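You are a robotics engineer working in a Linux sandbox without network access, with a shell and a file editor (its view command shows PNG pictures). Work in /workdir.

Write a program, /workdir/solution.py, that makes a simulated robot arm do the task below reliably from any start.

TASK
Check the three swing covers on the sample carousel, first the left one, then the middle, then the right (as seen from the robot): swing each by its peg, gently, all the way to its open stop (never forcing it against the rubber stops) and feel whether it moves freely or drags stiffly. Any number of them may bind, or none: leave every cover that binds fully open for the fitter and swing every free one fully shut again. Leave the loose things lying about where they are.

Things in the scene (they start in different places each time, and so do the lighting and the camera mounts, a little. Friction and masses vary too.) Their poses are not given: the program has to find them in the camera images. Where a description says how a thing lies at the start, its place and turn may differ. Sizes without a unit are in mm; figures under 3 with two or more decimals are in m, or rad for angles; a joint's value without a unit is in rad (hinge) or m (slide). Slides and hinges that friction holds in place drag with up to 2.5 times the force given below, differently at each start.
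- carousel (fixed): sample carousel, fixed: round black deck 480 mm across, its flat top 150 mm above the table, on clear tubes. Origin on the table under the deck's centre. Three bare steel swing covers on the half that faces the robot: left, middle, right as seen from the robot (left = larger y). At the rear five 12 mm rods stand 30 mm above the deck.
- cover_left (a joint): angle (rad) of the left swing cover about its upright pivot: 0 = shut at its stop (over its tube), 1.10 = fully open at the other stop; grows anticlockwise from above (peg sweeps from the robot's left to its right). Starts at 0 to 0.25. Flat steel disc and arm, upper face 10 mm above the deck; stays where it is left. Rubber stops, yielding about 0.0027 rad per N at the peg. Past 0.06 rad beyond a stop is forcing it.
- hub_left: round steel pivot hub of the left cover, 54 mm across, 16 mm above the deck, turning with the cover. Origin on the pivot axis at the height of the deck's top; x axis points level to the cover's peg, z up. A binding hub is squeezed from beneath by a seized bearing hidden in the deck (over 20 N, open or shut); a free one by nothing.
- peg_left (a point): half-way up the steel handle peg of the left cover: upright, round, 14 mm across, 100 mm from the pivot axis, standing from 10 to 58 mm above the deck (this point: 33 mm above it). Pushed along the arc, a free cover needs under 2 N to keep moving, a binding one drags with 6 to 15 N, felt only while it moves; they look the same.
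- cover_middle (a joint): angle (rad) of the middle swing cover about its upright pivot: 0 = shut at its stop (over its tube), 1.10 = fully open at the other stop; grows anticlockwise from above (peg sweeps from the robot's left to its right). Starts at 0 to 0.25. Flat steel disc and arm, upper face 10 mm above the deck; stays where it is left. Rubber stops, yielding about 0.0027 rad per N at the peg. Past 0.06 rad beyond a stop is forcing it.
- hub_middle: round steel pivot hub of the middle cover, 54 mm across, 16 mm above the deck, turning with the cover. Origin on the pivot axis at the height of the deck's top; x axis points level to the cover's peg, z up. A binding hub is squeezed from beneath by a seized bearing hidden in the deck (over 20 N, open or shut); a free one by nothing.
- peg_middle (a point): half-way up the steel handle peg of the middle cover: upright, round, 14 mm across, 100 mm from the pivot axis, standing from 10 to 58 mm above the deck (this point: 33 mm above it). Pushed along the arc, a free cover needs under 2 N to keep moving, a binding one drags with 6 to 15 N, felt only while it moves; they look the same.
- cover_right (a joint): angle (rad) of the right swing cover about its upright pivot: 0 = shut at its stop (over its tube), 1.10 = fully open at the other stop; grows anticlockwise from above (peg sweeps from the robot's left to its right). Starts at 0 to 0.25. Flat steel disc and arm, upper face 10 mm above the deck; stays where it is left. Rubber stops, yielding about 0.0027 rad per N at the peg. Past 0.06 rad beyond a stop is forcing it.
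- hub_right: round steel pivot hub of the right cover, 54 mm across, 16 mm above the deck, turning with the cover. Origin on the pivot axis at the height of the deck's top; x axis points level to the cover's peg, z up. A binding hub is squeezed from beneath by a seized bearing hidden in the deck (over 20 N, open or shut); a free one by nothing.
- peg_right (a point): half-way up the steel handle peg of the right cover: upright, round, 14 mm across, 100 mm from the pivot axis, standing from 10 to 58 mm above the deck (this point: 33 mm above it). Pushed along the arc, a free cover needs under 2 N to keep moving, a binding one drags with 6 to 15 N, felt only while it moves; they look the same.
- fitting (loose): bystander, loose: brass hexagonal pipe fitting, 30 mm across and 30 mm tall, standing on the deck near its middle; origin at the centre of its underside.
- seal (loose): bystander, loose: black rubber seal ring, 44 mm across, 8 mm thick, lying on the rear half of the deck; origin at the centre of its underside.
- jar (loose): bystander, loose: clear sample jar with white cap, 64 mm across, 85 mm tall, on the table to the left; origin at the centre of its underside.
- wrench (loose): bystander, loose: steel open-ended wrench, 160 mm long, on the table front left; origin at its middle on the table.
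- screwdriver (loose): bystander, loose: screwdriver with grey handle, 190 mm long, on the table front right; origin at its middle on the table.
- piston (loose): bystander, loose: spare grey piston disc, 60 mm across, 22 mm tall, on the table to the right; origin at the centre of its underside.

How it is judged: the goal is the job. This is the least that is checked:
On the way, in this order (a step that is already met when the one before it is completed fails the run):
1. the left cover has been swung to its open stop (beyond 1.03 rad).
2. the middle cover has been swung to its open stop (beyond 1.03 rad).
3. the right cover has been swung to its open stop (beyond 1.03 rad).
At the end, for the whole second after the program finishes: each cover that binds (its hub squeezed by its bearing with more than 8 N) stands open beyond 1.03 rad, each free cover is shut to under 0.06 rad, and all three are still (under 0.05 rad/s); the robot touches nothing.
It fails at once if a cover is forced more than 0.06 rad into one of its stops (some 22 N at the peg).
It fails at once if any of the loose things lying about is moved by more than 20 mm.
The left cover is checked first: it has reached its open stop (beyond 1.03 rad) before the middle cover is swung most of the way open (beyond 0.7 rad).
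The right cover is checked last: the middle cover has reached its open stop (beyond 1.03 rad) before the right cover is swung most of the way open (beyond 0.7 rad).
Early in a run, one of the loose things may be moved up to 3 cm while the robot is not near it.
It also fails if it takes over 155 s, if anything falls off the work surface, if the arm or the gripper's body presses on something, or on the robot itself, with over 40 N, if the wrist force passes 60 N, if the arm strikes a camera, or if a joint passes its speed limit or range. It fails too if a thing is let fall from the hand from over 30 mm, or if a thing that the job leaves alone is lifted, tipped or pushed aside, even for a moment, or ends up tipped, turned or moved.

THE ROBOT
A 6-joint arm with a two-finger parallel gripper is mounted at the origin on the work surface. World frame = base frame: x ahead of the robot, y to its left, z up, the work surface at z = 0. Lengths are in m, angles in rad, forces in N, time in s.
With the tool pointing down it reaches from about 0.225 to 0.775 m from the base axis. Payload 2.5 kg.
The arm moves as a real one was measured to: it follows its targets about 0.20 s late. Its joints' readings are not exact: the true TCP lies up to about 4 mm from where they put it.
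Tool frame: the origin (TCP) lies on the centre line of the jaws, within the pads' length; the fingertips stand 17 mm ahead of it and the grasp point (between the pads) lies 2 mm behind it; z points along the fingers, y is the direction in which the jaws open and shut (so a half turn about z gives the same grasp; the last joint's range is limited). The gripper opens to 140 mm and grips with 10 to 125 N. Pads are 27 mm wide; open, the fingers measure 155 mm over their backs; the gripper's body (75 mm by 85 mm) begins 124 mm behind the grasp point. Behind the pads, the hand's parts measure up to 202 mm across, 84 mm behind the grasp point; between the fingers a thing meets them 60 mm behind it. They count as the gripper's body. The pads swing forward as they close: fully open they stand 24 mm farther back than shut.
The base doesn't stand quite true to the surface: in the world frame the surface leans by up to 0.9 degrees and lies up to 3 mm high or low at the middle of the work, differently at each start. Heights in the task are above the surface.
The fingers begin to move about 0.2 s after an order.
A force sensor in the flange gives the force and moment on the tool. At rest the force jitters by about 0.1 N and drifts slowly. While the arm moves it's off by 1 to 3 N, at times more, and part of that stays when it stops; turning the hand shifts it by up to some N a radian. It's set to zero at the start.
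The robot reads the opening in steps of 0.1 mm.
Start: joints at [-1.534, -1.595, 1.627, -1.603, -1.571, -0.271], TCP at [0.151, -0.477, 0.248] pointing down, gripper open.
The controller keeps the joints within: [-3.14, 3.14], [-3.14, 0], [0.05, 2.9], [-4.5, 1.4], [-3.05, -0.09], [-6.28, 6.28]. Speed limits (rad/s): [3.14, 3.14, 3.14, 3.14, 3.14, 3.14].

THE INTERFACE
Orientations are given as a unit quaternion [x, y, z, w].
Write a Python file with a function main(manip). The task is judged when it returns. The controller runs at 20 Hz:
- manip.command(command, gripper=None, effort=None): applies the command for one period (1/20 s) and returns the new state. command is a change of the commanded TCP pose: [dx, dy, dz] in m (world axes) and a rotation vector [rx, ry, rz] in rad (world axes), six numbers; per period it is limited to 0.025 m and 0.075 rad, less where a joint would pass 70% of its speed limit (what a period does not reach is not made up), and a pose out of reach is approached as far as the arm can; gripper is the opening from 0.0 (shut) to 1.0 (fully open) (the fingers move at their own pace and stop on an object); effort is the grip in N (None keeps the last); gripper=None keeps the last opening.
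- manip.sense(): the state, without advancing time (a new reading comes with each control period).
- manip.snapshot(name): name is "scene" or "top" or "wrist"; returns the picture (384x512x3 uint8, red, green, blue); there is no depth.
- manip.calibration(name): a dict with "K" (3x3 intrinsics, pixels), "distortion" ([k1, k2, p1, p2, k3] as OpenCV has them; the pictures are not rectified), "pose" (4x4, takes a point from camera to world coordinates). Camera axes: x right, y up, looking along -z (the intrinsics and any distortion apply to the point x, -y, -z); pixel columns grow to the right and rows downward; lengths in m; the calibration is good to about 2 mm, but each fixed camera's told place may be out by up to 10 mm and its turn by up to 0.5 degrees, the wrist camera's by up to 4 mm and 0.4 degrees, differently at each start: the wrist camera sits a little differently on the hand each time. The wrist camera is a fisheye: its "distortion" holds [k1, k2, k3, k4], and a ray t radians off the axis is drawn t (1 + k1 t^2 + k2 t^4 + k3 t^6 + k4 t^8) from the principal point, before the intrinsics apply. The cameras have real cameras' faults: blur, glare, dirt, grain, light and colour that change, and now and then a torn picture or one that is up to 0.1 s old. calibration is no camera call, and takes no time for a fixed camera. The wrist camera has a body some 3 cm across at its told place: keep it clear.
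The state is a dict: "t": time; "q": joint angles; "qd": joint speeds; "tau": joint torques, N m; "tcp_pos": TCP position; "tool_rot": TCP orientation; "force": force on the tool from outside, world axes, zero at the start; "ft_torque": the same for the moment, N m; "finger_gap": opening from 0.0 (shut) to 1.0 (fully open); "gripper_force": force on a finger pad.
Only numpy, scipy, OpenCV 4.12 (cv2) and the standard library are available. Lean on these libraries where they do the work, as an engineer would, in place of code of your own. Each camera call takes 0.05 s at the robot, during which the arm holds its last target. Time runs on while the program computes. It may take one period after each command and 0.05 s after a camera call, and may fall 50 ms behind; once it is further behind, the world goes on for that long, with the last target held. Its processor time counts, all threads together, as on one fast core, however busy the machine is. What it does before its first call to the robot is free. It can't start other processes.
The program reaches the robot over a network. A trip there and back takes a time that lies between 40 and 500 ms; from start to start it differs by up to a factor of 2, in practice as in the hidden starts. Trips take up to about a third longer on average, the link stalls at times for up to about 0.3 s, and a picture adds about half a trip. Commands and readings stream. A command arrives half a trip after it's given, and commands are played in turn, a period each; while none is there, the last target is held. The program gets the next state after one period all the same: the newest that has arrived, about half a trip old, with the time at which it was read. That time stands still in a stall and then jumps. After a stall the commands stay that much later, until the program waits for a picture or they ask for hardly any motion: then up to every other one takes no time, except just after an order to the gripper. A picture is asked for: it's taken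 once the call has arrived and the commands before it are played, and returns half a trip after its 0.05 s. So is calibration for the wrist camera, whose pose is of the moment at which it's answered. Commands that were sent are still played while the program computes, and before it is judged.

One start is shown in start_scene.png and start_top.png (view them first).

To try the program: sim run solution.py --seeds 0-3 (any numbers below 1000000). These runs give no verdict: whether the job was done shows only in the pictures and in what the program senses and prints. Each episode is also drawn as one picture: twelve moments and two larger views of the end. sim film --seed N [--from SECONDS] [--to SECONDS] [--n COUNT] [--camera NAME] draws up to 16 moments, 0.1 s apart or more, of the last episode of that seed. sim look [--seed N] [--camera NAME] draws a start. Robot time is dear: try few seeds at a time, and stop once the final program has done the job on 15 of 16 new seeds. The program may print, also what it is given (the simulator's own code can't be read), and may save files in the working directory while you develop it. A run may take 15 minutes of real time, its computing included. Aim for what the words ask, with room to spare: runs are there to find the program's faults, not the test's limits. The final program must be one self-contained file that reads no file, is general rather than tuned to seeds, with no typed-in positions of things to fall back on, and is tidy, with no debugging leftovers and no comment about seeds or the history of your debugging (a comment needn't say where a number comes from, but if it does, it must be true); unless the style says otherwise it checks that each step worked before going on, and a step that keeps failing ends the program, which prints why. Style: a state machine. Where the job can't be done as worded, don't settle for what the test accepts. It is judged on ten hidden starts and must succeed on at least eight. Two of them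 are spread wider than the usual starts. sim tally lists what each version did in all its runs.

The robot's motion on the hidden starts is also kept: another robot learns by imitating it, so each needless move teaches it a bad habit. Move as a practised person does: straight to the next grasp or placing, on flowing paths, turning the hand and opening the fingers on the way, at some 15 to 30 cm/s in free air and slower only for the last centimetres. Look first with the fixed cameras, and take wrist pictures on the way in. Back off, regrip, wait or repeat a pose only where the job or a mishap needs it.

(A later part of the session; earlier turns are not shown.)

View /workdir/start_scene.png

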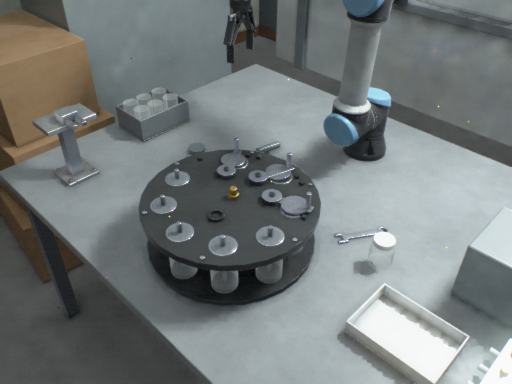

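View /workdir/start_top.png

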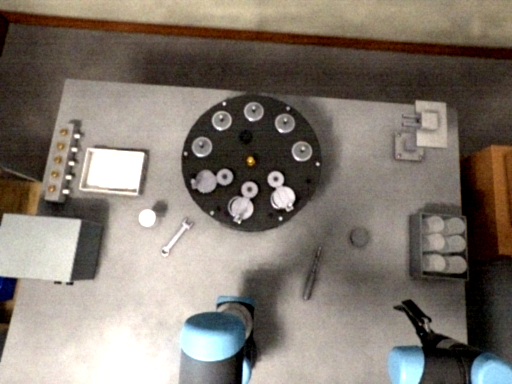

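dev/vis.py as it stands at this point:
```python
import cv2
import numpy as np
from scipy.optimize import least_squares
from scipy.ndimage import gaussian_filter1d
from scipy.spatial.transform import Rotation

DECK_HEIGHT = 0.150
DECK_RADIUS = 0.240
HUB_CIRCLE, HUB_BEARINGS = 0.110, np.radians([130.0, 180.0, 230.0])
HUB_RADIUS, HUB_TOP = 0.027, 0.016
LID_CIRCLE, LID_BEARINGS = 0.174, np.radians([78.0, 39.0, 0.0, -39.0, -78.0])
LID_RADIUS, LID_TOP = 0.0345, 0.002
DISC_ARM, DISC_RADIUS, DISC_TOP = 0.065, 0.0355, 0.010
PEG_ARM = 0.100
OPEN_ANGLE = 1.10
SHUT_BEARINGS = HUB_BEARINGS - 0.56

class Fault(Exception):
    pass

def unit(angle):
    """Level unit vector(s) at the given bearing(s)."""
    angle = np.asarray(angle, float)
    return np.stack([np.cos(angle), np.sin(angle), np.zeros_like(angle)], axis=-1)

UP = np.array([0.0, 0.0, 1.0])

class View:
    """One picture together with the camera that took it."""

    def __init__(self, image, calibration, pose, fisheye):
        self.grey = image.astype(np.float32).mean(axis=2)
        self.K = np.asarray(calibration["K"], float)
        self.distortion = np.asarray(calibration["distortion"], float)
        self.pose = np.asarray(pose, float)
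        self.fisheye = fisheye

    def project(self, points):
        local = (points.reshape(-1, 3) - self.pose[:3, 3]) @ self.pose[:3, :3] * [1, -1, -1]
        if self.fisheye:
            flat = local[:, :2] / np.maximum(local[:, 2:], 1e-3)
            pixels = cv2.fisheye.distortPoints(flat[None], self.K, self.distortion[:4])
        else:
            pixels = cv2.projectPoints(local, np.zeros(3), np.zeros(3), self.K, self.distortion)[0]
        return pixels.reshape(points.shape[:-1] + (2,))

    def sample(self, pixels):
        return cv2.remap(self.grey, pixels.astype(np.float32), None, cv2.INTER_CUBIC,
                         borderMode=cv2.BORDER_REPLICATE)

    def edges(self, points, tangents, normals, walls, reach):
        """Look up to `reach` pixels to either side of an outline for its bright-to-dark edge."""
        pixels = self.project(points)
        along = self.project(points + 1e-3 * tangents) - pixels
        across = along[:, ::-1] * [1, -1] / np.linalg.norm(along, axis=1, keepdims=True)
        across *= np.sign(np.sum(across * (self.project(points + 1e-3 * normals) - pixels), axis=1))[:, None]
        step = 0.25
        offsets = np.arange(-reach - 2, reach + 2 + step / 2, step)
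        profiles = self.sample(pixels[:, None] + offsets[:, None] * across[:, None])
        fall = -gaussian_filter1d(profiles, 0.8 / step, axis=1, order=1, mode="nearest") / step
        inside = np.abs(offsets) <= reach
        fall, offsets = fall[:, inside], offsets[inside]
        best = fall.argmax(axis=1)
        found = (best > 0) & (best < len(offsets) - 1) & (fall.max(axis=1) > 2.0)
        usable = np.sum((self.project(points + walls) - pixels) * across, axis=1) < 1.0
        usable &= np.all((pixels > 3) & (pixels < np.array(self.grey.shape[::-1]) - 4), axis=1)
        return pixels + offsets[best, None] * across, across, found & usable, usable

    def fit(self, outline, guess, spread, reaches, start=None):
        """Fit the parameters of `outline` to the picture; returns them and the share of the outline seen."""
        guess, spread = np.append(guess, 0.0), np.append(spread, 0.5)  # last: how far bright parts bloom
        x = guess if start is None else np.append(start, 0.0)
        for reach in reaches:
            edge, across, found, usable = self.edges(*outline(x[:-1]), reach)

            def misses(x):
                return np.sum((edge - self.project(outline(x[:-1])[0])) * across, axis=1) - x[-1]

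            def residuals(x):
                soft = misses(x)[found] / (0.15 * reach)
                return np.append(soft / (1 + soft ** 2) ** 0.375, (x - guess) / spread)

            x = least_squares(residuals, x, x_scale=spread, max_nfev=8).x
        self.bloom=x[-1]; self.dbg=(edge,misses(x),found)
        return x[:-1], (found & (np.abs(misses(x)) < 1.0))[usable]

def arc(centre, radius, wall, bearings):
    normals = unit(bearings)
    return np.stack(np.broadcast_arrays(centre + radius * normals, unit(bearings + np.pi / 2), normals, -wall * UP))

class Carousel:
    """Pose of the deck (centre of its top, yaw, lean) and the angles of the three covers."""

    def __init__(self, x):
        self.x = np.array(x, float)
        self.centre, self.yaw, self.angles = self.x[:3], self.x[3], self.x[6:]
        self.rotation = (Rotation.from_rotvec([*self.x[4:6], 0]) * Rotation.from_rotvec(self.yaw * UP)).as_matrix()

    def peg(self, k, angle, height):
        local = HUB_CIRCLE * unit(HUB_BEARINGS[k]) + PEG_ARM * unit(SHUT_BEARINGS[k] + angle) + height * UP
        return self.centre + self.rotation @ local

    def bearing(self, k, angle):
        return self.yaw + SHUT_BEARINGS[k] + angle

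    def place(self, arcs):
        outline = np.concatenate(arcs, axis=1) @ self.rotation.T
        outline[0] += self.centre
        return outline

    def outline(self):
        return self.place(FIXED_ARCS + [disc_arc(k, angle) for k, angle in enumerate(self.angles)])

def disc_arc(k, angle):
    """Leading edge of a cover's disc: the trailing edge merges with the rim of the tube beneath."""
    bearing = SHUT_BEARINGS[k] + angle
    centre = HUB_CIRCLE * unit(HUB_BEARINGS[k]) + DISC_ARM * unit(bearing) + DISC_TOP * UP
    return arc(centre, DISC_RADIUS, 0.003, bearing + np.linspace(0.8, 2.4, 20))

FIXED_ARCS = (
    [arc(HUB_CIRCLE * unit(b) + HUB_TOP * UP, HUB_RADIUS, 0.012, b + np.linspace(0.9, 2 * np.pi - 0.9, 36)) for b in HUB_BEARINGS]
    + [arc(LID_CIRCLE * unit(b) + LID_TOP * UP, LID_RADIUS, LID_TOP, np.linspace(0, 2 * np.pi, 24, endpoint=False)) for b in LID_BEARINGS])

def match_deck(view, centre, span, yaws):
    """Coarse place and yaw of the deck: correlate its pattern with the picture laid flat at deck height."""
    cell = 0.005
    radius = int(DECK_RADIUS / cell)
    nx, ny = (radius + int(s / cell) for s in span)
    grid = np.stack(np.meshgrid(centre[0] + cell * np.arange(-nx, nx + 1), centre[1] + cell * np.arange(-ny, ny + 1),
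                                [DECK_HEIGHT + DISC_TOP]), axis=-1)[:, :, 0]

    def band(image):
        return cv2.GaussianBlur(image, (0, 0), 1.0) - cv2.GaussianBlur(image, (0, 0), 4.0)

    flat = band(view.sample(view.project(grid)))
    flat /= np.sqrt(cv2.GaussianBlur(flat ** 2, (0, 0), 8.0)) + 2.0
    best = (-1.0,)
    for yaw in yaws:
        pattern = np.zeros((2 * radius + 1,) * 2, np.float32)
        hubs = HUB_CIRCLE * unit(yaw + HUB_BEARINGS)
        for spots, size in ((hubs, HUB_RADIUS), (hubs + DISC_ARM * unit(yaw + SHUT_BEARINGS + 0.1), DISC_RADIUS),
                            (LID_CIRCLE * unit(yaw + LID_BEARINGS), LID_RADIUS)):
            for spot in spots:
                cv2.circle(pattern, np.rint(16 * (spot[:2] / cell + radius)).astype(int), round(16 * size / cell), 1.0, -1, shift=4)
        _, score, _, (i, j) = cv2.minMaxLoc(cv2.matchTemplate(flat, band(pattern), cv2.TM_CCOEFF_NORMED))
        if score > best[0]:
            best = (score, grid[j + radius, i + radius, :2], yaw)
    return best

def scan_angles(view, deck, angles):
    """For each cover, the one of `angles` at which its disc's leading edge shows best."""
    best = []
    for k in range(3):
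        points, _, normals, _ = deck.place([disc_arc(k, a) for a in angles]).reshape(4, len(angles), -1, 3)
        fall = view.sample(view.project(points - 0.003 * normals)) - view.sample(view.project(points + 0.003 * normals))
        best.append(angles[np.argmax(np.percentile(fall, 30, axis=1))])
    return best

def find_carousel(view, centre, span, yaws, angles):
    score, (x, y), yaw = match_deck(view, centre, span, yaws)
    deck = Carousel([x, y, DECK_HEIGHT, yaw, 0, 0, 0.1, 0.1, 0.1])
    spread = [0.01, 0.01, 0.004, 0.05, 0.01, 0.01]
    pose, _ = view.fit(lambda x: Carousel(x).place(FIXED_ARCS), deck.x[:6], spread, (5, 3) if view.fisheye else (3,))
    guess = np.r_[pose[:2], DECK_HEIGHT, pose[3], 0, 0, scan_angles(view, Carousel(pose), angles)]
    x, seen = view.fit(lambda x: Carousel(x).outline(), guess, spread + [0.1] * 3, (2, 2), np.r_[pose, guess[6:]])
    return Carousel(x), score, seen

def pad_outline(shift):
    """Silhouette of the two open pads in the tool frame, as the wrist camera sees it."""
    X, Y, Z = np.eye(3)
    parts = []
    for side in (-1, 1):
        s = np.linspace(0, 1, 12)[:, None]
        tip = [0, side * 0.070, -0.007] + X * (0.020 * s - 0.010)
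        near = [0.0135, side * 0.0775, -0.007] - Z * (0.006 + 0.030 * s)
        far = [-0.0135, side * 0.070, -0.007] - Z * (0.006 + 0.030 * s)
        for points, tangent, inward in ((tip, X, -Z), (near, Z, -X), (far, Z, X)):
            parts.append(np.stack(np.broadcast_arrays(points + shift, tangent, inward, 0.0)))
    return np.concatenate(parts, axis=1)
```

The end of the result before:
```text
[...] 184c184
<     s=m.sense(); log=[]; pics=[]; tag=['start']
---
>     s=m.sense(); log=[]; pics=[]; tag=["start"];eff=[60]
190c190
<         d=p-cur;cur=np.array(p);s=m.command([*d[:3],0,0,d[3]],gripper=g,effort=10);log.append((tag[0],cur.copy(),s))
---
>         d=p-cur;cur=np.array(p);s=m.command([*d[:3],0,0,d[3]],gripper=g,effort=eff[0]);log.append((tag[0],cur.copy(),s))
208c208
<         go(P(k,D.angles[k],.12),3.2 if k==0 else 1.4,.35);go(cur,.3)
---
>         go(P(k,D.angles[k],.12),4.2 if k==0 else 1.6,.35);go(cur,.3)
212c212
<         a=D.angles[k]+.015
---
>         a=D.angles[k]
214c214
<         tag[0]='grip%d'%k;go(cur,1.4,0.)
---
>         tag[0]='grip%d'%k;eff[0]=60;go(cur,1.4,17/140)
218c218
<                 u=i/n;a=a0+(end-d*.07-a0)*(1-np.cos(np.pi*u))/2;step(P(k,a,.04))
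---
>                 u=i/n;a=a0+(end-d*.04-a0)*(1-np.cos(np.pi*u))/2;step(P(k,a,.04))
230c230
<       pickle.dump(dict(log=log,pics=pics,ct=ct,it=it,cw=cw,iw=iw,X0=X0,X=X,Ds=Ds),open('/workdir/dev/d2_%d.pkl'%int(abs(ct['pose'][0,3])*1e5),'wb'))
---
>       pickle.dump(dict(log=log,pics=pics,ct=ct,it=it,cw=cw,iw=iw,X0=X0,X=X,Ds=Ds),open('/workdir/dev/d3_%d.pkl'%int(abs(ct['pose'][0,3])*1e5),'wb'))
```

```bash
cd /workdir; sim run dev/p3.py --seeds 0-1; sed -e 's/d2_/d3_/; s/\/\.22/\/.31/g' dev/a2.py > dev/a2b.py;  sed -e 's/d2_/d3_/; s/\/\.22/\/.31/g' dev/a3.py > dev/a3b.py; python3 dev/a2b.py; python3 dev/a3b.py
```

View /workdir/dev/z.png

```text
seed 0: ran (81.02 s, 0.33 s of it while the program computed)
  peaks (forces smoothed over 0.04 s; joint_speed as a share of its limit): {'wrist_N': 10.5, 'joint_speed': 0.54}
  printed:
    top [ 0.6126 -0.1404  0.1549 -0.503   0.0065 -0.0023  0.0316  0.18    0.1731] 0.689642608165741 1.0
    pads [ 0.0646 -0.0027 -0.2074] [-0.0035  0.0022  0.    ] 1.0
    wrist [ 0.6095 -0.1436  0.1516 -0.4887  0.0124  0.0011  0.0526  0.163   0.1529] 0.6330072283744812 0.9836065573770492
    0 1 drag 1.0843655853731713 stop 1.1325746749579224 1.1500000000000035 5.342990147649235 16.985999999999997 2.257852926850319
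    0 -1 drag 2.5238442393772647 stop -0.008217891791215681 -0.022999999999999986 -6.3442577582643 16.985999999999997 2.0528429746627808
    wrist [ 0.6075 -0.1413  0.1497 -0.4813  0.0112  0.0011  0.0194  0.1805  0.178 ] 0.6104007959365845 0.9803149606299213
    1 1 drag 1.652862918431898 stop 1.1182319256642703 1.136500000000003 5.4715706179835735 16.985999999999997 1.811128556728363
    1 -1 drag 1.9956601448096056 stop -0.0303080651095331 -0.04850000000000001 -5.224064538253477 16.985999999999997 1.744965836405754
    wrist [ 0.6048 -0.1411  0.149  -0.4896  0.0078  0.0113  0.0197  0.0383  0.1829] 0.6259851455688477 0.9838056680161943
    2 1 drag 5.602325694491362 stop 1.1360896914930807 1.1545000000000036 8.950677396259499 16.985999999999997 2.6238325238227844
    2 -1 drag 4.093522769157205 stop -0.011537382622211823 -0.02899999999999999 -7.382458310179591 16.985999999999997 2.566036731004715
seed 1: ran (83.75 s, 0.35 s of it while the program computed)
  peaks (forces smoothed over 0.04 s; joint_speed as a share of its limit): {'wrist_N': 10.27, 'joint_speed': 0.55}
  printed:
    top [ 0.6409  0.0977  0.1465 -0.1203  0.0069  0.0134  0.1415  0.2566  0.2474] 0.7271308302879333 1.0
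    pads [ 0.0646 -0.0027 -0.2074] [-0.0028 -0.0017  0.0001] 0.9305555555555556
    wrist [ 0.6509  0.0836  0.1469 -0.1151 -0.0004  0.0139  0.136   0.2544  0.2482] 0.5898501873016357 0.9958333333333333
    0 1 drag 5.418923582172652 stop 1.1343519914736921 1.1530000000000036 8.713108264857475 16.985999999999997 3.02270270884037
    0 -1 drag 5.31164353153687 stop -0.011808435510038962 -0.030499999999999992 -8.553706519455007 16.985999999999997 2.779490277171135
    wrist [ 0.6489  0.0833  0.1455 -0.1135 -0.0035  0.0167  0.0167  0.2568  0.2505] 0.5520502328872681 0.9879032258064516
    1 1 drag 1.9569251918761452 stop 1.1252214231815252 1.1440000000000032 5.077033919149709 16.985999999999997 1.6423322260379791
    1 -1 drag 2.1029578649362377 stop -0.021552117851324937 -0.0395 -5.136592977216814 16.985999999999997 1.6320869699120522
    wrist [ 0.6463  0.0826  0.1448 -0.1098 -0.0073  0.018   0.014   0.0155  0.2529] 0.5547661185264587 1.0
    2 1 drag 5.629422766264514 stop 1.1302113730393994 1.1485000000000034 8.88810275984627 16.985999999999997 2.889673635363579
    2 -1 drag 4.651038445180171 stop -0.026833235366658492 -0.045500000000000006 -7.901715298148537 16.985999999999997 2.713630199432373
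seed 0 drawn, picture: /workdir/pics/film_7_0.png
seed 1 drawn, picture: /workdir/pics/film_7_1.png
2 run
dev/d3_32507.pkl
0 cmd off [0.008 0.001 0.01 ] | Mx 0.29 Mz/.1 -0.17 1.123 1.123 k 0.0029 lever 0.325 | Mx 1.18 Mz/.1 0.13 0.001 0.001 k -0.0029 lever 0.349 
1 cmd off [0.003 0.002 0.007] | Mx 1.02 Mz/.1 -0.61 1.100 1.110 k 0.0027 lever 0.330 | Mx 1.07 Mz/.1 -0.01 -0.003 -0.023 k -0.0028 lever 0.350 
2 cmd off [ 0.002 -0.003  0.011] | Mx 4.0 Mz/.1 -0.83 1.077 1.130 k 0.0028 lever 0.316 | Mx 3.27 Mz/.1 0.09 -0.025 -0.005 k -0.0031 lever 0.325 
dev/d3_31806.pkl
0 cmd off [-0.007 -0.002  0.001] | Mx 3.65 Mz/.1 -1.18 1.128 1.128 k 0.0031 lever 0.301 | Mx 3.85 Mz/.1 0.14 -0.007 -0.007 k -0.0028 lever 0.330 
1 cmd off [-0.004 -0.001  0.004] | Mx 1.38 Mz/.1 -0.77 1.115 1.119 k 0.0027 lever 0.339 | Mx 1.21 Mz/.1 -0.13 0.001 -0.015 k -0.0028 lever 0.319 
2 cmd off [-0.005 -0.002  0.007] | Mx 4.48 Mz/.1 -0.26 1.095 1.125 k 0.0031 lever 0.334 | Mx 3.45 Mz/.1 -0.08 -0.009 -0.018 k -0.0045 lever 0.294
```

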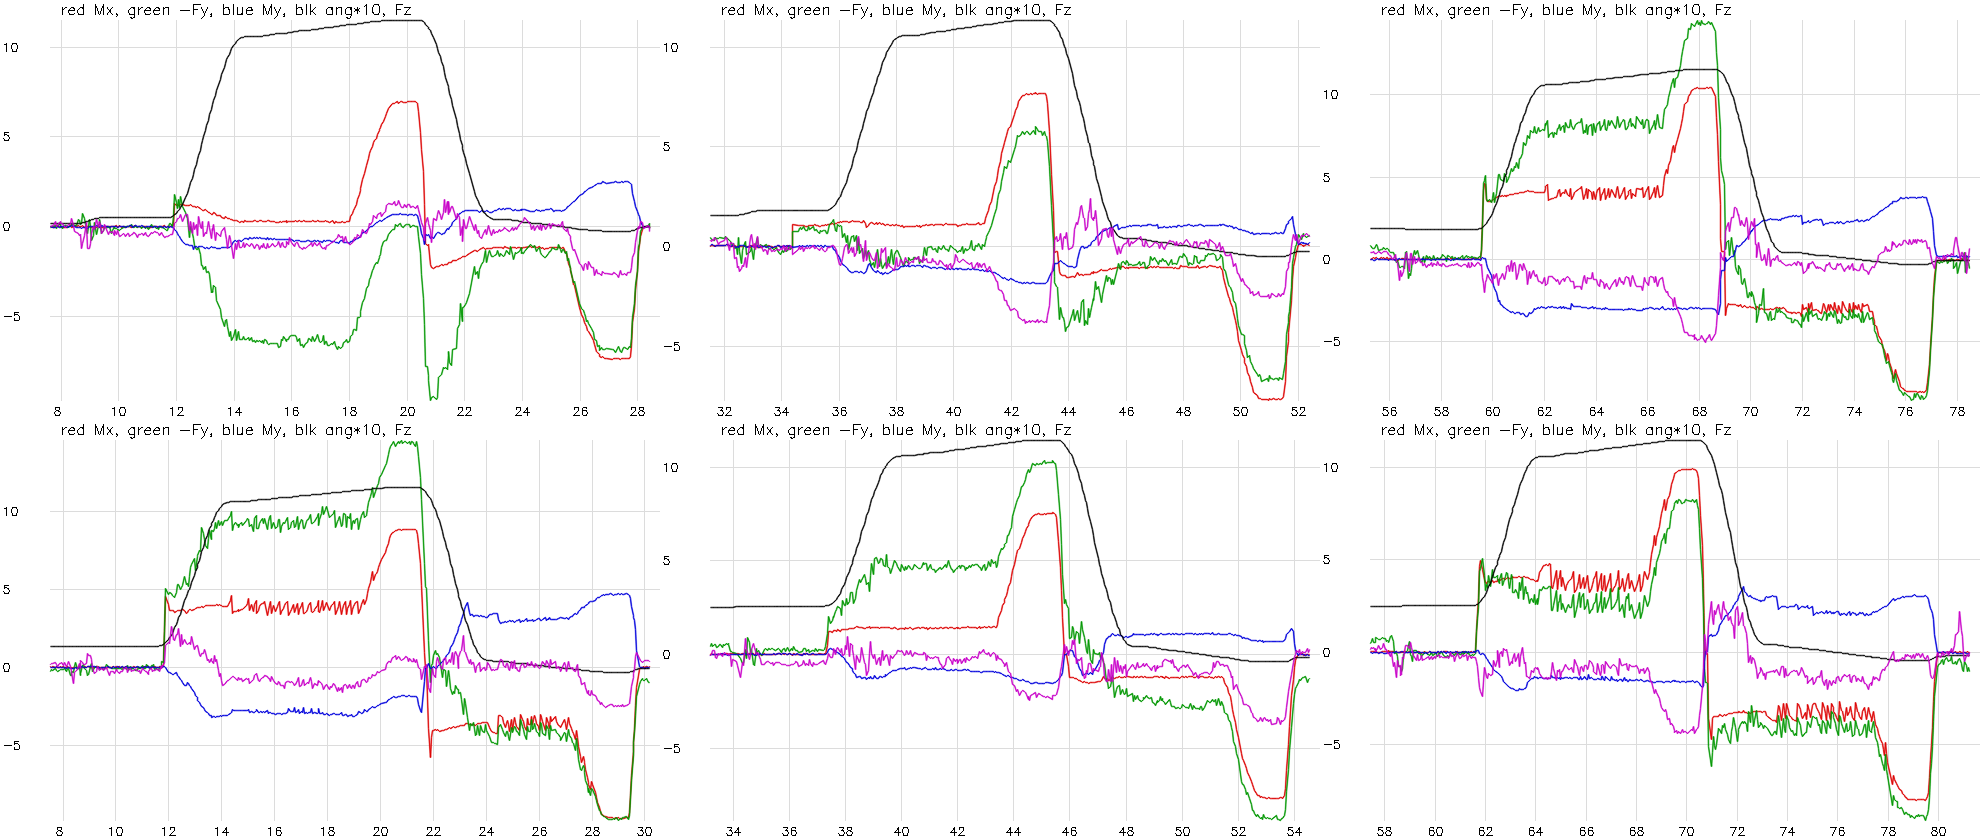

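```bash
cd /workdir; cat > solution.py <<'E'
"""Check the carousel's three swing covers: leave the binding ones open, shut the free ones.

A fixed camera finds the carousel; a wrist picture on the way in to each peg gives its exact place.
The jaws close loosely round the peg, so that one pad pushes it and nothing else loads the wrist,
and the hand turns with the cover. The push tells the drag on the way and the stop at the end.
"""
from enum import Enum, auto

import cv2
import numpy as np
from scipy.ndimage import gaussian_filter1d
from scipy.optimize import least_squares
from scipy.signal.windows import tukey
from scipy.spatial.transform import Rotation

NAMES = ("left", "middle", "right")
UP = np.array([0.0, 0.0, 1.0])

# Shape of the carousel (m, rad), in a frame on the deck's top whose x axis points to the rear.
DECK_HEIGHT, DECK_RADIUS = 0.150, 0.240
HUB_CIRCLE, HUB_BEARINGS = 0.110, np.radians([130.0, 180.0, 230.0])
HUB_RADIUS, HUB_TOP, HUB_WALL = 0.027, 0.016, 0.012
LID_CIRCLE, LID_BEARINGS = 0.174, np.radians([78.0, 39.0, 0.0, -39.0, -78.0])
LID_RADIUS, LID_TOP = 0.0345, 0.002
DISC_ARM, DISC_RADIUS, DISC_TOP, DISC_WALL = 0.065, 0.0355, 0.010, 0.003
PEG_ARM, PEG_DIAMETER = 0.100, 0.014
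OPEN_ANGLE = 1.10
SHUT_BEARINGS = HUB_BEARINGS - OPEN_ANGLE / 2
STOP_YIELD = 0.0027                   # rad per N at the peg

# Hand.
FULL_GAP, CLEAR_GAP, HOLD_GAP = 0.140, 0.044, 0.017
SLACK = (HOLD_GAP - PEG_DIAMETER) / 2 / PEG_ARM   # rad by which the hand leads the cover it pushes
EFFORT = 60.0                         # keeps the jaws steady; they never squeeze the peg
LEVER = 0.32                          # from the force sensor to the pads
HOLD_HEIGHT, LOOK_HEIGHT = 0.040, 0.105           # of the TCP above the deck

# Motion.
PERIOD = 0.05
TRAVEL_SPEED, TURN_SPEED, RAMP_TIME = 0.28, 1.1, 0.5
SWING_SPEED, SWING_ACCELERATION = 0.6, 0.9        # rad/s and rad/s^2 of the cover
CREEP_SPEED = 0.015                   # rad/s: the push is felt up to 1.3 s after its command
CREEP_ZONE = 0.008                    # creeping starts this far before the expected stop
STOP_WINDOW = 0.05                    # the stop has to be felt this close to where it is expected

# Judging.
BINDING_DRAG = 2.5                    # N
JAM_PUSH = 30.0                       # N
END_TOLERANCE = 0.06                  # rad, for a finished cover as the camera sees it
TRIES = 3


class Fault(Exception):
    """A step did not work."""


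def unit(bearing):
    """Level unit vector(s) at the given bearing(s)."""
    bearing = np.asarray(bearing, float)
    return np.stack([np.cos(bearing), np.sin(bearing), np.zeros_like(bearing)], axis=-1)


def wrap(angle):
    return (angle + np.pi) % (2 * np.pi) - np.pi


# ---------------------------------------------------------------------------------------------
# Models. An outline is an array (4, n, 3): points, tangents, normals from the bright side to the
# dark side, and the vectors down the side wall beneath each point.

def arc(centre, radius, wall, bearings):
    normals = unit(bearings)
    return np.stack(np.broadcast_arrays(centre + radius * normals, unit(bearings + np.pi / 2), normals, -wall * UP))


def disc_arc(k, angle):
    """Leading edge of a cover's disc; the trailing edge merges with the rim of the tube beneath."""
    bearing = SHUT_BEARINGS[k] + angle
    centre = HUB_CIRCLE * unit(HUB_BEARINGS[k]) + DISC_ARM * unit(bearing) + DISC_TOP * UP
    return arc(centre, DISC_RADIUS, DISC_WALL, bearing + np.linspace(0.8, 2.4, 20))


def hub_arc(k, angle):
    """Rim of a hub, but for the part where the cover's arm joins it."""
    bearings = SHUT_BEARINGS[k] + angle + np.linspace(1.0, 2 * np.pi - 1.0, 36)
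    return arc(HUB_CIRCLE * unit(HUB_BEARINGS[k]) + HUB_TOP * UP, HUB_RADIUS, HUB_WALL, bearings)


LID_ARCS = [arc(LID_CIRCLE * unit(bearing) + LID_TOP * UP, LID_RADIUS, LID_TOP, np.arange(24) * np.pi / 12)
            for bearing in LID_BEARINGS]


def pad_outline(shift):
    """Silhouette of the fully open pads as the wrist camera sees it, in the tool frame."""
    x, _, z = np.eye(3)
    half_width, thickness, tip_z = 0.0135, 0.0075, -0.007
    along = np.linspace(0, 1, 12)[:, None]
    back = (0.006 + 0.030 * along) * z
    parts = []
    for side in (-1, 1):
        tip = [0, side * FULL_GAP / 2, tip_z] + (0.020 * along - 0.010) * x
        near = [half_width, side * (FULL_GAP / 2 + thickness), tip_z] - back
        far = [-half_width, side * FULL_GAP / 2, tip_z] - back
        for points, tangent, normal in ((tip, x, -z), (near, z, -x), (far, z, x)):
            parts.append(np.stack(np.broadcast_arrays(points + shift, tangent, normal, 0.0)))
    return np.concatenate(parts, axis=1)


class Carousel:
    """Centre of the deck's top (3), yaw, lean (2) and the angles of the covers (3)."""

    def __init__(self, parameters):
        self.centre, (self.yaw,), lean, self.angles = np.split(np.array(parameters, float), [3, 4, 6])
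        self.rotation = (Rotation.from_rotvec([*lean, 0]) * Rotation.from_rotvec(self.yaw * UP)).as_matrix()

    def place(self, arcs):
        outline = np.concatenate(arcs, axis=1) @ self.rotation.T
        outline[0] += self.centre
        return outline

    def outline(self, discs):
        shapes = (hub_arc, disc_arc) if discs else (hub_arc,)
        return self.place(LID_ARCS + [shape(k, angle) for shape in shapes for k, angle in enumerate(self.angles)])

    def hand_pose(self, k, angle, height):
        """x, y, z, yaw of a hand on the arc of peg k, jaws along the arc, camera on the hub's side."""
        bearing = SHUT_BEARINGS[k] + angle
        local = HUB_CIRCLE * unit(HUB_BEARINGS[k]) + PEG_ARM * unit(bearing) + height * UP
        return np.append(self.centre + self.rotation @ local, self.yaw + bearing - np.pi)

    def angle_of(self, k, point):
        """The angle at which cover k points to `point`."""
        local = (point - self.centre) @ self.rotation - HUB_CIRCLE * unit(HUB_BEARINGS[k])
        return wrap(np.arctan2(local[1], local[0]) - SHUT_BEARINGS[k])


# ---------------------------------------------------------------------------------------------
# Vision

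class View:
    """A picture together with the camera that took it."""

    def __init__(self, image, calibration, pose, fisheye):
        self.grey = image.astype(np.float32).mean(axis=2)
        self.K = np.asarray(calibration["K"], float)
        self.distortion = np.asarray(calibration["distortion"], float)
        self.pose = np.asarray(pose, float)
        self.fisheye = fisheye

    def project(self, points):
        local = (points.reshape(-1, 3) - self.pose[:3, 3]) @ self.pose[:3, :3] * [1, -1, -1]
        if self.fisheye:
            flat = local[:, :2] / np.maximum(local[:, 2:], 1e-3)
            pixels = cv2.fisheye.distortPoints(flat[None], self.K, self.distortion[:4])
        else:
            pixels = cv2.projectPoints(local, np.zeros(3), np.zeros(3), self.K, self.distortion)[0]
        return pixels.reshape(points.shape[:-1] + (2,))

    def sample(self, pixels):
        return cv2.remap(self.grey, pixels.astype(np.float32), None, cv2.INTER_CUBIC, borderMode=cv2.BORDER_REPLICATE)

    def edges(self, outline, reach):
        """Search `reach` pixels to either side of an outline for its edge.

        Returns the edge pixels, the search directions, which were found and which could have been:
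        those in the picture whose side wall does not show.
        """
        points, tangents, normals, walls = outline
        pixels = self.project(points)
        along = self.project(points + 1e-3 * tangents) - pixels
        across = along[:, ::-1] * [1, -1] / np.linalg.norm(along, axis=1, keepdims=True)

        def extent(vectors):
            return np.sum((self.project(points + vectors) - pixels) * across, axis=1)

        across *= np.sign(extent(1e-3 * normals))[:, None]
        in_picture = np.all((pixels > 3) & (pixels < np.array(self.grey.shape[::-1]) - 4), axis=1)
        visible = in_picture & (extent(walls) < 1.0)

        step = 0.25
        offsets = np.arange(-reach - 2, reach + 2 + step / 2, step)
        profiles = self.sample(pixels[:, None] + offsets[:, None] * across[:, None])
        fall = -gaussian_filter1d(profiles, 0.8 / step, axis=1, order=1, mode="nearest") / step
        within = np.abs(offsets) <= reach
        fall, offsets = fall[:, within], offsets[within]
        best = fall.argmax(axis=1)
        found = visible & (best > 0) & (best < len(offsets) - 1) & (fall.max(axis=1) > 2.0)
        return pixels + offsets[best, None] * across, across, found, visible

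    def fit(self, model, start, prior, spread, reaches):
        """Fit the parameters of an outline model; returns them and the share of the outline that agrees."""
        # One more parameter: the pixels by which bright parts bloom.
        x, prior, spread = np.append(start, 0.0), np.append(prior, 0.0), np.append(spread, 0.5)
        for reach in reaches:
            edge, across, found, visible = self.edges(model(x[:-1]), reach)

            def misses(x):
                return np.sum((edge - self.project(model(x[:-1])[0])) * across, axis=1) - x[-1]

            def residuals(x):
                scaled = misses(x)[found] / (0.15 * reach)
                softened = scaled / (1 + scaled ** 2) ** 0.375    # stray edges count less, the prior in full
                return np.append(softened, (x - prior) / spread)

            x = least_squares(residuals, x, x_scale=spread, max_nfev=8).x
        return x[:-1], np.sum(found & (np.abs(misses(x)) < 1.0)) / max(visible.sum(), 1)


def match_deck(view, centre, span, yaws):
    """Coarse x, y and yaw of the deck: correlate its pattern with the picture laid flat at its height."""
    cell = 0.005
    radius = round(DECK_RADIUS / cell)
    xs, ys = (c + cell * np.arange(-radius - round(s / cell), radius + round(s / cell) + 1)
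              for c, s in zip(centre, span))
    grid = np.stack(np.meshgrid(xs, ys, [DECK_HEIGHT + DISC_TOP]), axis=-1)[:, :, 0]

    def detail(image):
        return cv2.GaussianBlur(image, (0, 0), 1.0) - cv2.GaussianBlur(image, (0, 0), 4.0)

    flat = detail(view.sample(view.project(grid)))
    flat /= np.sqrt(cv2.GaussianBlur(flat ** 2, (0, 0), 8.0)) + 2.0
    matches = []
    for yaw, angles in yaws:
        pattern = np.zeros((2 * radius + 1, 2 * radius + 1), np.float32)
        hubs = HUB_CIRCLE * unit(yaw + HUB_BEARINGS)
        discs = hubs + DISC_ARM * unit(yaw + SHUT_BEARINGS + angles)
        lids = LID_CIRCLE * unit(yaw + LID_BEARINGS)
        for spots, size in ((hubs, HUB_RADIUS), (discs, DISC_RADIUS), (lids, LID_RADIUS)):
            for spot in np.rint(16 * (spots[:, :2] / cell + radius)).astype(int):
                cv2.circle(pattern, spot, round(16 * size / cell), 1.0, -1, shift=4)
        _, score, _, (i, j) = cv2.minMaxLoc(cv2.matchTemplate(flat, detail(pattern), cv2.TM_CCOEFF_NORMED))
        matches.append((score, xs[i + radius], ys[j + radius], yaw))
    return max(matches)[1:]


def scan_angle(view, deck, k):
    """The angle of cover k at which its disc's leading edge shows best."""
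    angles = np.arange(-0.06, OPEN_ANGLE + 0.07, 0.02)
    points, _, normals, _ = deck.place([disc_arc(k, angle) for angle in angles]).reshape(4, len(angles), -1, 3)
    inside, outside = (view.sample(view.project(points + offset * normals)) for offset in (-0.003, 0.003))
    return angles[np.argmax(np.percentile(inside - outside, 25, axis=1))]


def find_carousel(view, centre, span, yaws, angles):
    """Find the carousel within `span` of `centre`, at one of `yaws`, its covers likely near `angles`."""
    x, y, yaw = match_deck(view, centre[:2], span, [(yaw, angles) for yaw in yaws])
    prior = np.array([x, y, DECK_HEIGHT, yaw, 0.0, 0.0])
    spread = np.array([0.01, 0.01, 0.004, 0.05, 0.01, 0.01])
    pose, _ = view.fit(lambda p: Carousel([*p, *angles]).outline(discs=False), prior, prior, spread,
                       (5, 3) if view.fisheye else (3,))
    angles = [scan_angle(view, Carousel([*pose, *angles]), k) for k in range(3)]
    parameters, agreement = view.fit(lambda p: Carousel(p).outline(discs=True), [*pose, *angles],
                                     [*prior, *angles], [*spread, 0.1, 0.1, 0.1], (2, 2))
    deck = Carousel(parameters)
    if agreement < 0.8 or abs(deck.centre[2] - DECK_HEIGHT) > 0.03:
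        raise Fault(f"the carousel is not seen clearly ({agreement:.0%} of its outline)")
    return deck


# ---------------------------------------------------------------------------------------------
# Motion

def stroke(change, duration, start=0.0):
    """Per-period steps (n, 4) of one smooth movement that begins after `start` seconds."""
    speed = tukey(round(duration / PERIOD) + 2, min(1.0, 2 * RAMP_TIME / duration))[1:-1]
    return np.outer(np.append(np.zeros(round(start / PERIOD)), speed / speed.sum()), change)


def travel_time(change):
    cruise = max(np.linalg.norm(change[:3]) / TRAVEL_SPEED, abs(change[3]) / TURN_SPEED)
    return max(cruise, 0.3) + RAMP_TIME


def rise(height):
    return np.array([0.0, 0.0, height, 0.0])


class Arm:
    """The downward-pointing hand; `pose` is the commanded x, y, z and yaw."""

    def __init__(self, manip):
        self.manip = manip
        self.gap = FULL_GAP
        self.synchronise()

    def synchronise(self):
        """Take the commanded pose from the reading; for an arm at rest."""
        self.state = self.manip.sense()
        frame = self.frame()
        self.pose = np.append(frame[:3, 3], np.arctan2(frame[1, 0], frame[0, 0]))

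    def frame(self):
        frame = np.eye(4)
        frame[:3, :3] = Rotation.from_quat(self.state["tool_rot"]).as_matrix()
        frame[:3, 3] = self.state["tcp_pos"]
        return frame

    def push(self):
        """Push of the pads in the opening direction (N), from the moment: it is far steadier than the force."""
        return np.dot(self.state["ft_torque"], self.frame()[:3, 0]) / LEVER

    def way_to(self, pose):
        change = pose - self.pose
        change[3] = wrap(change[3])
        return change

    def step(self, change):
        self.pose = self.pose + change
        self.state = self.manip.command([*change[:3], 0.0, 0.0, change[3]], gripper=self.gap / FULL_GAP, effort=EFFORT)

    def glide(self, strokes, gap, gap_time=0.0):
        """Play overlapping strokes, ordering `gap` after `gap_time`; returns the pushes felt on the way."""
        steps = np.zeros((max(map(len, strokes)), 4))
        for part in strokes:
            steps[:len(part)] += part
        pushes = []
        for i, change in enumerate(steps):
            if i * PERIOD >= gap_time:
                self.gap = gap
            self.step(change)
            pushes.append(self.push())
        return pushes

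    def wrist_picture(self):
        """Picture from the wrist once the arm has caught up with its commands."""
        for _ in range(5):
            self.step(np.zeros(4))
        image = self.manip.snapshot("wrist")
        if np.abs(self.manip.sense()["qd"]).max() > 0.03:
            raise Fault("the arm was still moving for the wrist picture")
        self.synchronise()
        return image


# ---------------------------------------------------------------------------------------------
# The job

class State(Enum):
    SURVEY = auto()       # find the carousel with a fixed camera
    CALIBRATE = auto()    # correct the wrist camera's place by the pads it sees
    APPROACH = auto()     # let go of the last peg and move above the next
    LOOK = auto()         # wrist picture: check the last cover, locate the next
    ENGAGE = auto()       # go down and close the jaws round the peg
    OPEN = auto()         # swing to the open stop, feeling the drag
    SHUT = auto()         # swing a free cover back to its shut stop
    DONE = auto()
    FAILED = auto()


class Job:
    def __init__(self, manip):
        self.manip = manip
        self.arm = Arm(manip)
        self.deck = None
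        self.wrist = None         # calibration of the wrist camera
        self.mount = None         # its pose in the tool frame
        self.k = 0                # cover in hand or next to be taken; 3 when all are done
        self.held = None          # cover whose peg is between the jaws
        self.angle = 0.0          # commanded angle of the hand about that cover's pivot
        self.rest_angle = 0.0     # angle at which the hand no longer presses on that peg
        self.tare = 0.0           # push read with nothing touched
        self.offset = 0.0         # angle of the open stop as felt, less its angle as seen
        self.drag = [None] * 3
        self.binds = [None] * 3   # known once the open stop has been felt
        self.faults = {}

    def run(self):
        handlers = {State.SURVEY: self.survey, State.CALIBRATE: self.calibrate, State.APPROACH: self.approach,
                    State.LOOK: self.look, State.ENGAGE: self.engage, State.OPEN: self.open, State.SHUT: self.shut}
        state = State.SURVEY
        while state in handlers:
            try:
                state = handlers[state]()
            except Fault as fault:
                state = self.recover(state, fault)
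        if state is State.DONE:
            print("Done:", ", ".join(f"{name} {'binds, left open' if binds else 'free, shut'}"
                                     for name, binds in zip(NAMES, self.binds)))

    def recover(self, state, fault):
        """Repeat a picture in place; after a fault at a peg let go and look again. Give up after TRIES."""
        count = self.faults[state, self.k] = self.faults.get((state, self.k), 0) + 1
        print(f"{state.name}: {fault} (try {count} of {TRIES})")
        if count < TRIES:
            return State.APPROACH if self.held is not None else state
        if self.held is not None:
            self.arm.glide(self.let_go(), CLEAR_GAP, gap_time=0.1)
        print(f"Giving up: {fault}")
        return State.FAILED

    def survey(self):
        camera = "scene" if self.faults.get((State.SURVEY, self.k)) == 1 else "top"
        calibration = self.manip.calibration(camera)
        view = View(self.manip.snapshot(camera), calibration, calibration["pose"], fisheye=False)
        # The search covers all that the arm can reach ahead of it.
        self.deck = find_carousel(view, (0.6, 0.0), (0.25, 0.45), np.arange(-1.02, 1.03, 0.06), np.full(3, 0.12))
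        return State.CALIBRATE

    def calibrate(self):
        self.wrist = self.manip.calibration("wrist")
        self.mount = np.linalg.inv(self.arm.frame()) @ self.wrist["pose"]
        view = View(self.manip.snapshot("wrist"), self.wrist, self.mount, fisheye=True)
        shift, agreement = view.fit(pad_outline, np.zeros(3), np.zeros(3), np.full(3, 0.003), (7, 3, 2))
        if agreement < 0.7 or np.linalg.norm(shift) > 0.009:
            raise Fault(f"the pads are not seen clearly ({agreement:.0%} of their outline)")
        self.mount[:3, 3] -= shift
        return State.APPROACH

    def let_go(self):
        """Strokes that ease off the held peg and lift clear of it."""
        ease = self.arm.way_to(self.deck.hand_pose(self.held, self.rest_angle, HOLD_HEIGHT))
        self.deck.angles[self.held] = np.clip(self.rest_angle, 0.0, OPEN_ANGLE)
        self.held = None
        return [stroke(ease, 0.25), stroke(rise(LOOK_HEIGHT - HOLD_HEIGHT), 0.65, start=0.2)]

    def approach(self):
        last = self.held
        strokes = [] if last is None else self.let_go()
        if self.k < 3 and self.k != last:
            change = self.arm.way_to(self.deck.hand_pose(self.k, self.deck.angles[self.k], LOOK_HEIGHT))
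            change -= sum(part.sum(axis=0) for part in strokes)
            duration = travel_time(change)
            if last is None:      # arch over the other pegs
                strokes = [stroke(change, duration), stroke(rise(0.03), duration / 2),
                           stroke(rise(-0.03), duration / 2, start=duration / 2)]
            else:                 # set off once the fingertips are nearly above the peg
                strokes.append(stroke(change, duration, start=0.5))
        self.arm.glide(strokes, CLEAR_GAP, gap_time=0.1)
        return State.LOOK

    def look(self):
        view = View(self.arm.wrist_picture(), self.wrist, self.arm.frame() @ self.mount, fisheye=True)
        if abs(self.arm.state["finger_gap"] * FULL_GAP - CLEAR_GAP) > 0.005:
            raise Fault("the jaws have not opened")
        self.deck = find_carousel(view, self.deck.centre, (0.04, 0.04), self.deck.yaw + np.array([-0.04, 0.0, 0.04]),
                                  self.deck.angles)
        if self.k > 0:
            last = self.k - 1
            angle = self.deck.angles[last]
            if (OPEN_ANGLE - angle if self.binds[last] else angle) > END_TOLERANCE:
                self.k = last
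                state = self.recover(State.APPROACH, Fault(f"the {NAMES[last]} cover stands at {angle:.2f} rad"))
                return state
        return State.ENGAGE if self.k < 3 else State.DONE

    def engage(self):
        self.angle = self.rest_angle = self.deck.angles[self.k]
        change = self.arm.way_to(self.deck.hand_pose(self.k, self.angle, HOLD_HEIGHT))
        level = change - rise(change[2])
        aligned = travel_time(level) - 0.3
        start = max(0.0, aligned - 0.5)
        pushes = self.arm.glide([stroke(level, aligned), stroke(rise(change[2]), 0.9, start)], HOLD_GAP, start + 0.7)
        self.held, self.offset = self.k, 0.0
        self.tare = np.median(pushes[:len(pushes) * 2 // 3])
        if abs(pushes[-1] - self.tare) > JAM_PUSH:
            raise Fault("the fingers ran into something")
        return State.SHUT if self.binds[self.k] is False else State.OPEN

    def open(self):
        felt = self.swing(+1, OPEN_ANGLE + SLACK)
        self.offset = felt - (OPEN_ANGLE + SLACK)
        if self.drag[self.k] is None:
            raise Fault("the swing was too short to feel the drag")
        self.binds[self.k] = bool(self.drag[self.k] > BINDING_DRAG)
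        print(f"{NAMES[self.k]}: drags with {self.drag[self.k]:.1f} N, open stop felt at {felt - SLACK:.3f} rad")
        if not self.binds[self.k]:
            return State.SHUT
        self.k += 1
        return State.APPROACH

    def shut(self):
        felt = self.swing(-1, self.offset - SLACK)
        print(f"{NAMES[self.k]}: shut stop felt at {felt + SLACK:.3f} rad")
        self.k += 1
        return State.APPROACH

    def swing(self, direction, stop):
        """Swing the held cover until its stop is felt, with the hand near angle `stop`; returns that angle."""
        start, speed = self.angle, 0.0
        drags = []                # pushes felt while the cover is under way, clear of both stops
        while True:
            remaining = direction * (stop - self.angle) - CREEP_ZONE
            braking = np.sqrt(2 * SWING_ACCELERATION * max(remaining, 0.0)) - SWING_ACCELERATION * PERIOD
            speed = min(speed + SWING_ACCELERATION * PERIOD, SWING_SPEED, max(braking, CREEP_SPEED))
            self.angle += direction * speed * PERIOD
            self.arm.step(self.arm.way_to(self.deck.hand_pose(self.k, self.angle, HOLD_HEIGHT)))

            # Readings lag the commands, so each is judged at the angle at which it was taken.
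            reached = self.deck.angle_of(self.k, self.arm.state["tcp_pos"])
            push = direction * (self.arm.push() - self.tare)
            short = direction * (stop - reached)
            self.rest_angle = self.angle if short > STOP_WINDOW else reached - direction * SLACK
            if short > STOP_WINDOW and direction * (reached - start) > 0.08:
                if abs(self.arm.state["finger_gap"] * FULL_GAP - HOLD_GAP) > 0.003:
                    raise Fault("the jaws have not closed round the peg")
                drags.append(push)
                if direction > 0 and len(drags) in range(5, 16):
                    # The tare holds best early on, before the hand has turned far.
                    self.drag[self.k] = float(np.median(drags))
            drag = np.median(drags[-10:]) if drags else self.drag[self.k] or 0.0
            if short <= STOP_WINDOW and push - drag > 1.5 + 0.25 * abs(drag):
                return reached - direction * (push - drag) * STOP_YIELD
            if push > JAM_PUSH:
                self.rest_angle = reached - direction * SLACK
                raise Fault(f"the {NAMES[self.k]} cover is jammed at {reached:.2f} rad")
            if direction * (self.angle - stop) > STOP_WINDOW + 0.015:
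                raise Fault(f"no stop is felt on the {NAMES[self.k]} cover")


def main(manip):
    Job(manip).run()
E
cat > dev/tail.py <<'E'

import pickle
_main=main
class Rec:
    def __init__(s,m): s.m=m;s.log=[];s.pics=[];s.cal={};s.job=None
    def sense(s): return s.m.sense()
    def command(s,*a,**k):
        st=s.m.command(*a,**k);s.log.append((s.job.k,s.job.held,s.job.angle,s.job.tare,s.job.arm.pose.copy(),st));return st
    def calibration(s,n): s.cal[n]=s.m.calibration(n);return s.cal[n]
    def snapshot(s,n):
        im=s.m.snapshot(n);s.pics.append((n,im,s.m.sense(),s.job.arm.pose.copy(),None if s.job.deck is None else (s.job.deck.centre.copy(),s.job.deck.yaw,s.job.deck.angles.copy())));return im
def main(m):
    np.set_printoptions(precision=4,suppress=True,linewidth=170)
    r=Rec(m);r.job=Job(r)
    f=View.fit
    def fit(self,*a):
        o=f(self,*a)
        if len(o[0])!=6: print('   fit',o[0],round(o[1],2))
        return o
    View.fit=fit
    try: r.job.run()
    finally: pickle.dump(dict(log=r.log,pics=r.pics,cal=r.cal,mount=r.job.mount),open('/workdir/dev/r_%d.pkl'%int(abs(r.cal['top']['pose'][0,3])*1e6),'wb'))
E
cat solution.py dev/tail.py > dev/rec.py; sim run dev/rec.py --seeds 3-6
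```

```text
seed 3: ran (37.05 s, 0.65 s of it while the program computed)
  peaks (forces smoothed over 0.04 s; joint_speed as a share of its limit): {'wrist_N': 10.83, 'joint_speed': 0.45}
  printed:
       fit [ 0.642  -0.0429  0.1551  0.0422  0.0062 -0.0125  0.0767  0.0803  0.2272] 1.0
       fit [-0.0011  0.0009 -0.0014] 0.99
       fit [ 0.644  -0.0372  0.1472  0.0453  0.0099 -0.0115  0.0761  0.0749  0.2258] 0.98
    left: drags with 1.1 N, open stop felt at 1.119 rad
    left: shut stop felt at 0.012 rad
       fit [ 0.6394 -0.0371  0.1453  0.0719  0.0045 -0.011  -0.0054  0.0764  0.2215] 0.93
    middle: drags with 3.5 N, open stop felt at 1.072 rad
       fit [ 0.6409 -0.041   0.1446  0.042  -0.0091 -0.0038 -0.0002  1.1137  0.2234] 0.92
    right: drags with 3.0 N, open stop felt at 1.097 rad
       fit [ 0.6401 -0.0399  0.1485  0.0421  0.0004 -0.0075 -0.0018  1.1051  1.1007] 0.91
    Done: left free, shut, middle binds, left open, right binds, left open
seed 4: ran (39.87 s, 0.67 s of it while the program computed)
  peaks (forces smoothed over 0.04 s; joint_speed as a share of its limit): {'wrist_N': 11.05, 'joint_speed': 0.23}
  printed:
       fit [ 0.6515 -0.035   0.1463  0.1054 -0.0015  0.0118  0.0363  0.1249  0.1157] 1.0
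       fit [-0.0003  0.0013  0.003 ] 1.0
       fit [ 0.662  -0.0326  0.1486  0.1196 -0.0021  0.0123  0.0393  0.1331  0.1192] 1.0
    left: drags with 4.6 N, open stop felt at 1.134 rad
       fit [ 0.6564 -0.04    0.1483  0.1118 -0.0047  0.0182  1.1124  0.1269  0.1193] 0.99
    middle: drags with 3.6 N, open stop felt at 1.085 rad
       fit [ 0.6574 -0.0383  0.1479  0.1142 -0.0074  0.0162  1.1271  1.1127  0.1258] 0.98
    right: drags with 1.4 N, open stop felt at 1.100 rad
    right: shut stop felt at -0.018 rad
       fit [ 0.6558 -0.0358  0.1518  0.1175 -0.0046  0.0141  1.1244  1.1148  0.0043] 0.98
    Done: left binds, left open, middle binds, left open, right free, shut
seed 5: ran (43.05 s, 0.62 s of it while the program computed)
  peaks (forces smoothed over 0.04 s; joint_speed as a share of its limit): {'wrist_N': 8.84, 'joint_speed': 0.45}
  printed:
       fit [0.6167 0.0978 0.1492 0.1236 0.0065 0.0052 0.0789 0.2246 0.015 ] 1.0
       fit [0.0016 0.0018 0.0021] 0.92
       fit [0.619  0.0982 0.1497 0.1318 0.0112 0.0061 0.0647 0.2227 0.0202] 0.95
    left: drags with 3.5 N, open stop felt at 1.116 rad
       fit [0.6174 0.0948 0.148  0.1299 0.0086 0.0102 1.1121 0.2211 0.0162] 0.98
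    middle: drags with 1.3 N, open stop felt at 1.087 rad
    middle: shut stop felt at -0.020 rad
       fit [ 0.616   0.0959  0.1481  0.1441  0.0064  0.006   1.1278 -0.0036  0.0149] 0.97
    right: drags with 1.4 N, open stop felt at 1.089 rad
    right: shut stop felt at -0.029 rad
       fit [0.6168 0.0964 0.1558 0.129  0.0068 0.0049 1.1268 0.0054 0.0001] 0.95
    Done: left binds, left open, middle free, shut, right free, shut
seed 6: ran (42.28 s, 0.63 s of it while the program computed)
  peaks (forces smoothed over 0.04 s; joint_speed as a share of its limit): {'wrist_N': 10.26, 'joint_speed': 0.43}
  printed:
       fit [ 0.6105 -0.0356  0.1554 -0.1456 -0.0033  0.0059  0.0434  0.0465  0.1273] 1.0
       fit [-0.0016  0.0022 -0.0024] 1.0
       fit [ 0.6162 -0.0346  0.1496 -0.1452  0.0027  0.0105  0.0334  0.0496  0.126 ] 1.0
    left: drags with 0.8 N, open stop felt at 1.111 rad
    left: shut stop felt at 0.004 rad
    LOOK: the arm was still moving for the wrist picture (try 1 of 3)
       fit [ 0.6141 -0.0352  0.149  -0.1455  0.001   0.0133  0.0081  0.0515  0.1264] 1.0
    middle: drags with 3.8 N, open stop felt at 1.099 rad
       fit [ 0.6131 -0.0378  0.1477 -0.1509 -0.0004  0.0146  0.0109  1.1042  0.1235] 0.99
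    right: drags with 0.9 N, open stop felt at 1.098 rad
    right: shut stop felt at -0.017 rad
       fit [ 0.6121 -0.0353  0.1516 -0.1474  0.0008  0.012   0.0096  1.1054  0.0006] 0.98
    Done: left free, shut, middle binds, left open, right free, shut
seed 3 drawn, picture: /workdir/pics/film_11_3.png
seed 4 drawn, picture: /workdir/pics/film_11_4.png
seed 5 drawn, picture: /workdir/pics/film_11_5.png
seed 6 drawn, picture: /workdir/pics/film_11_6.png
4 run
```

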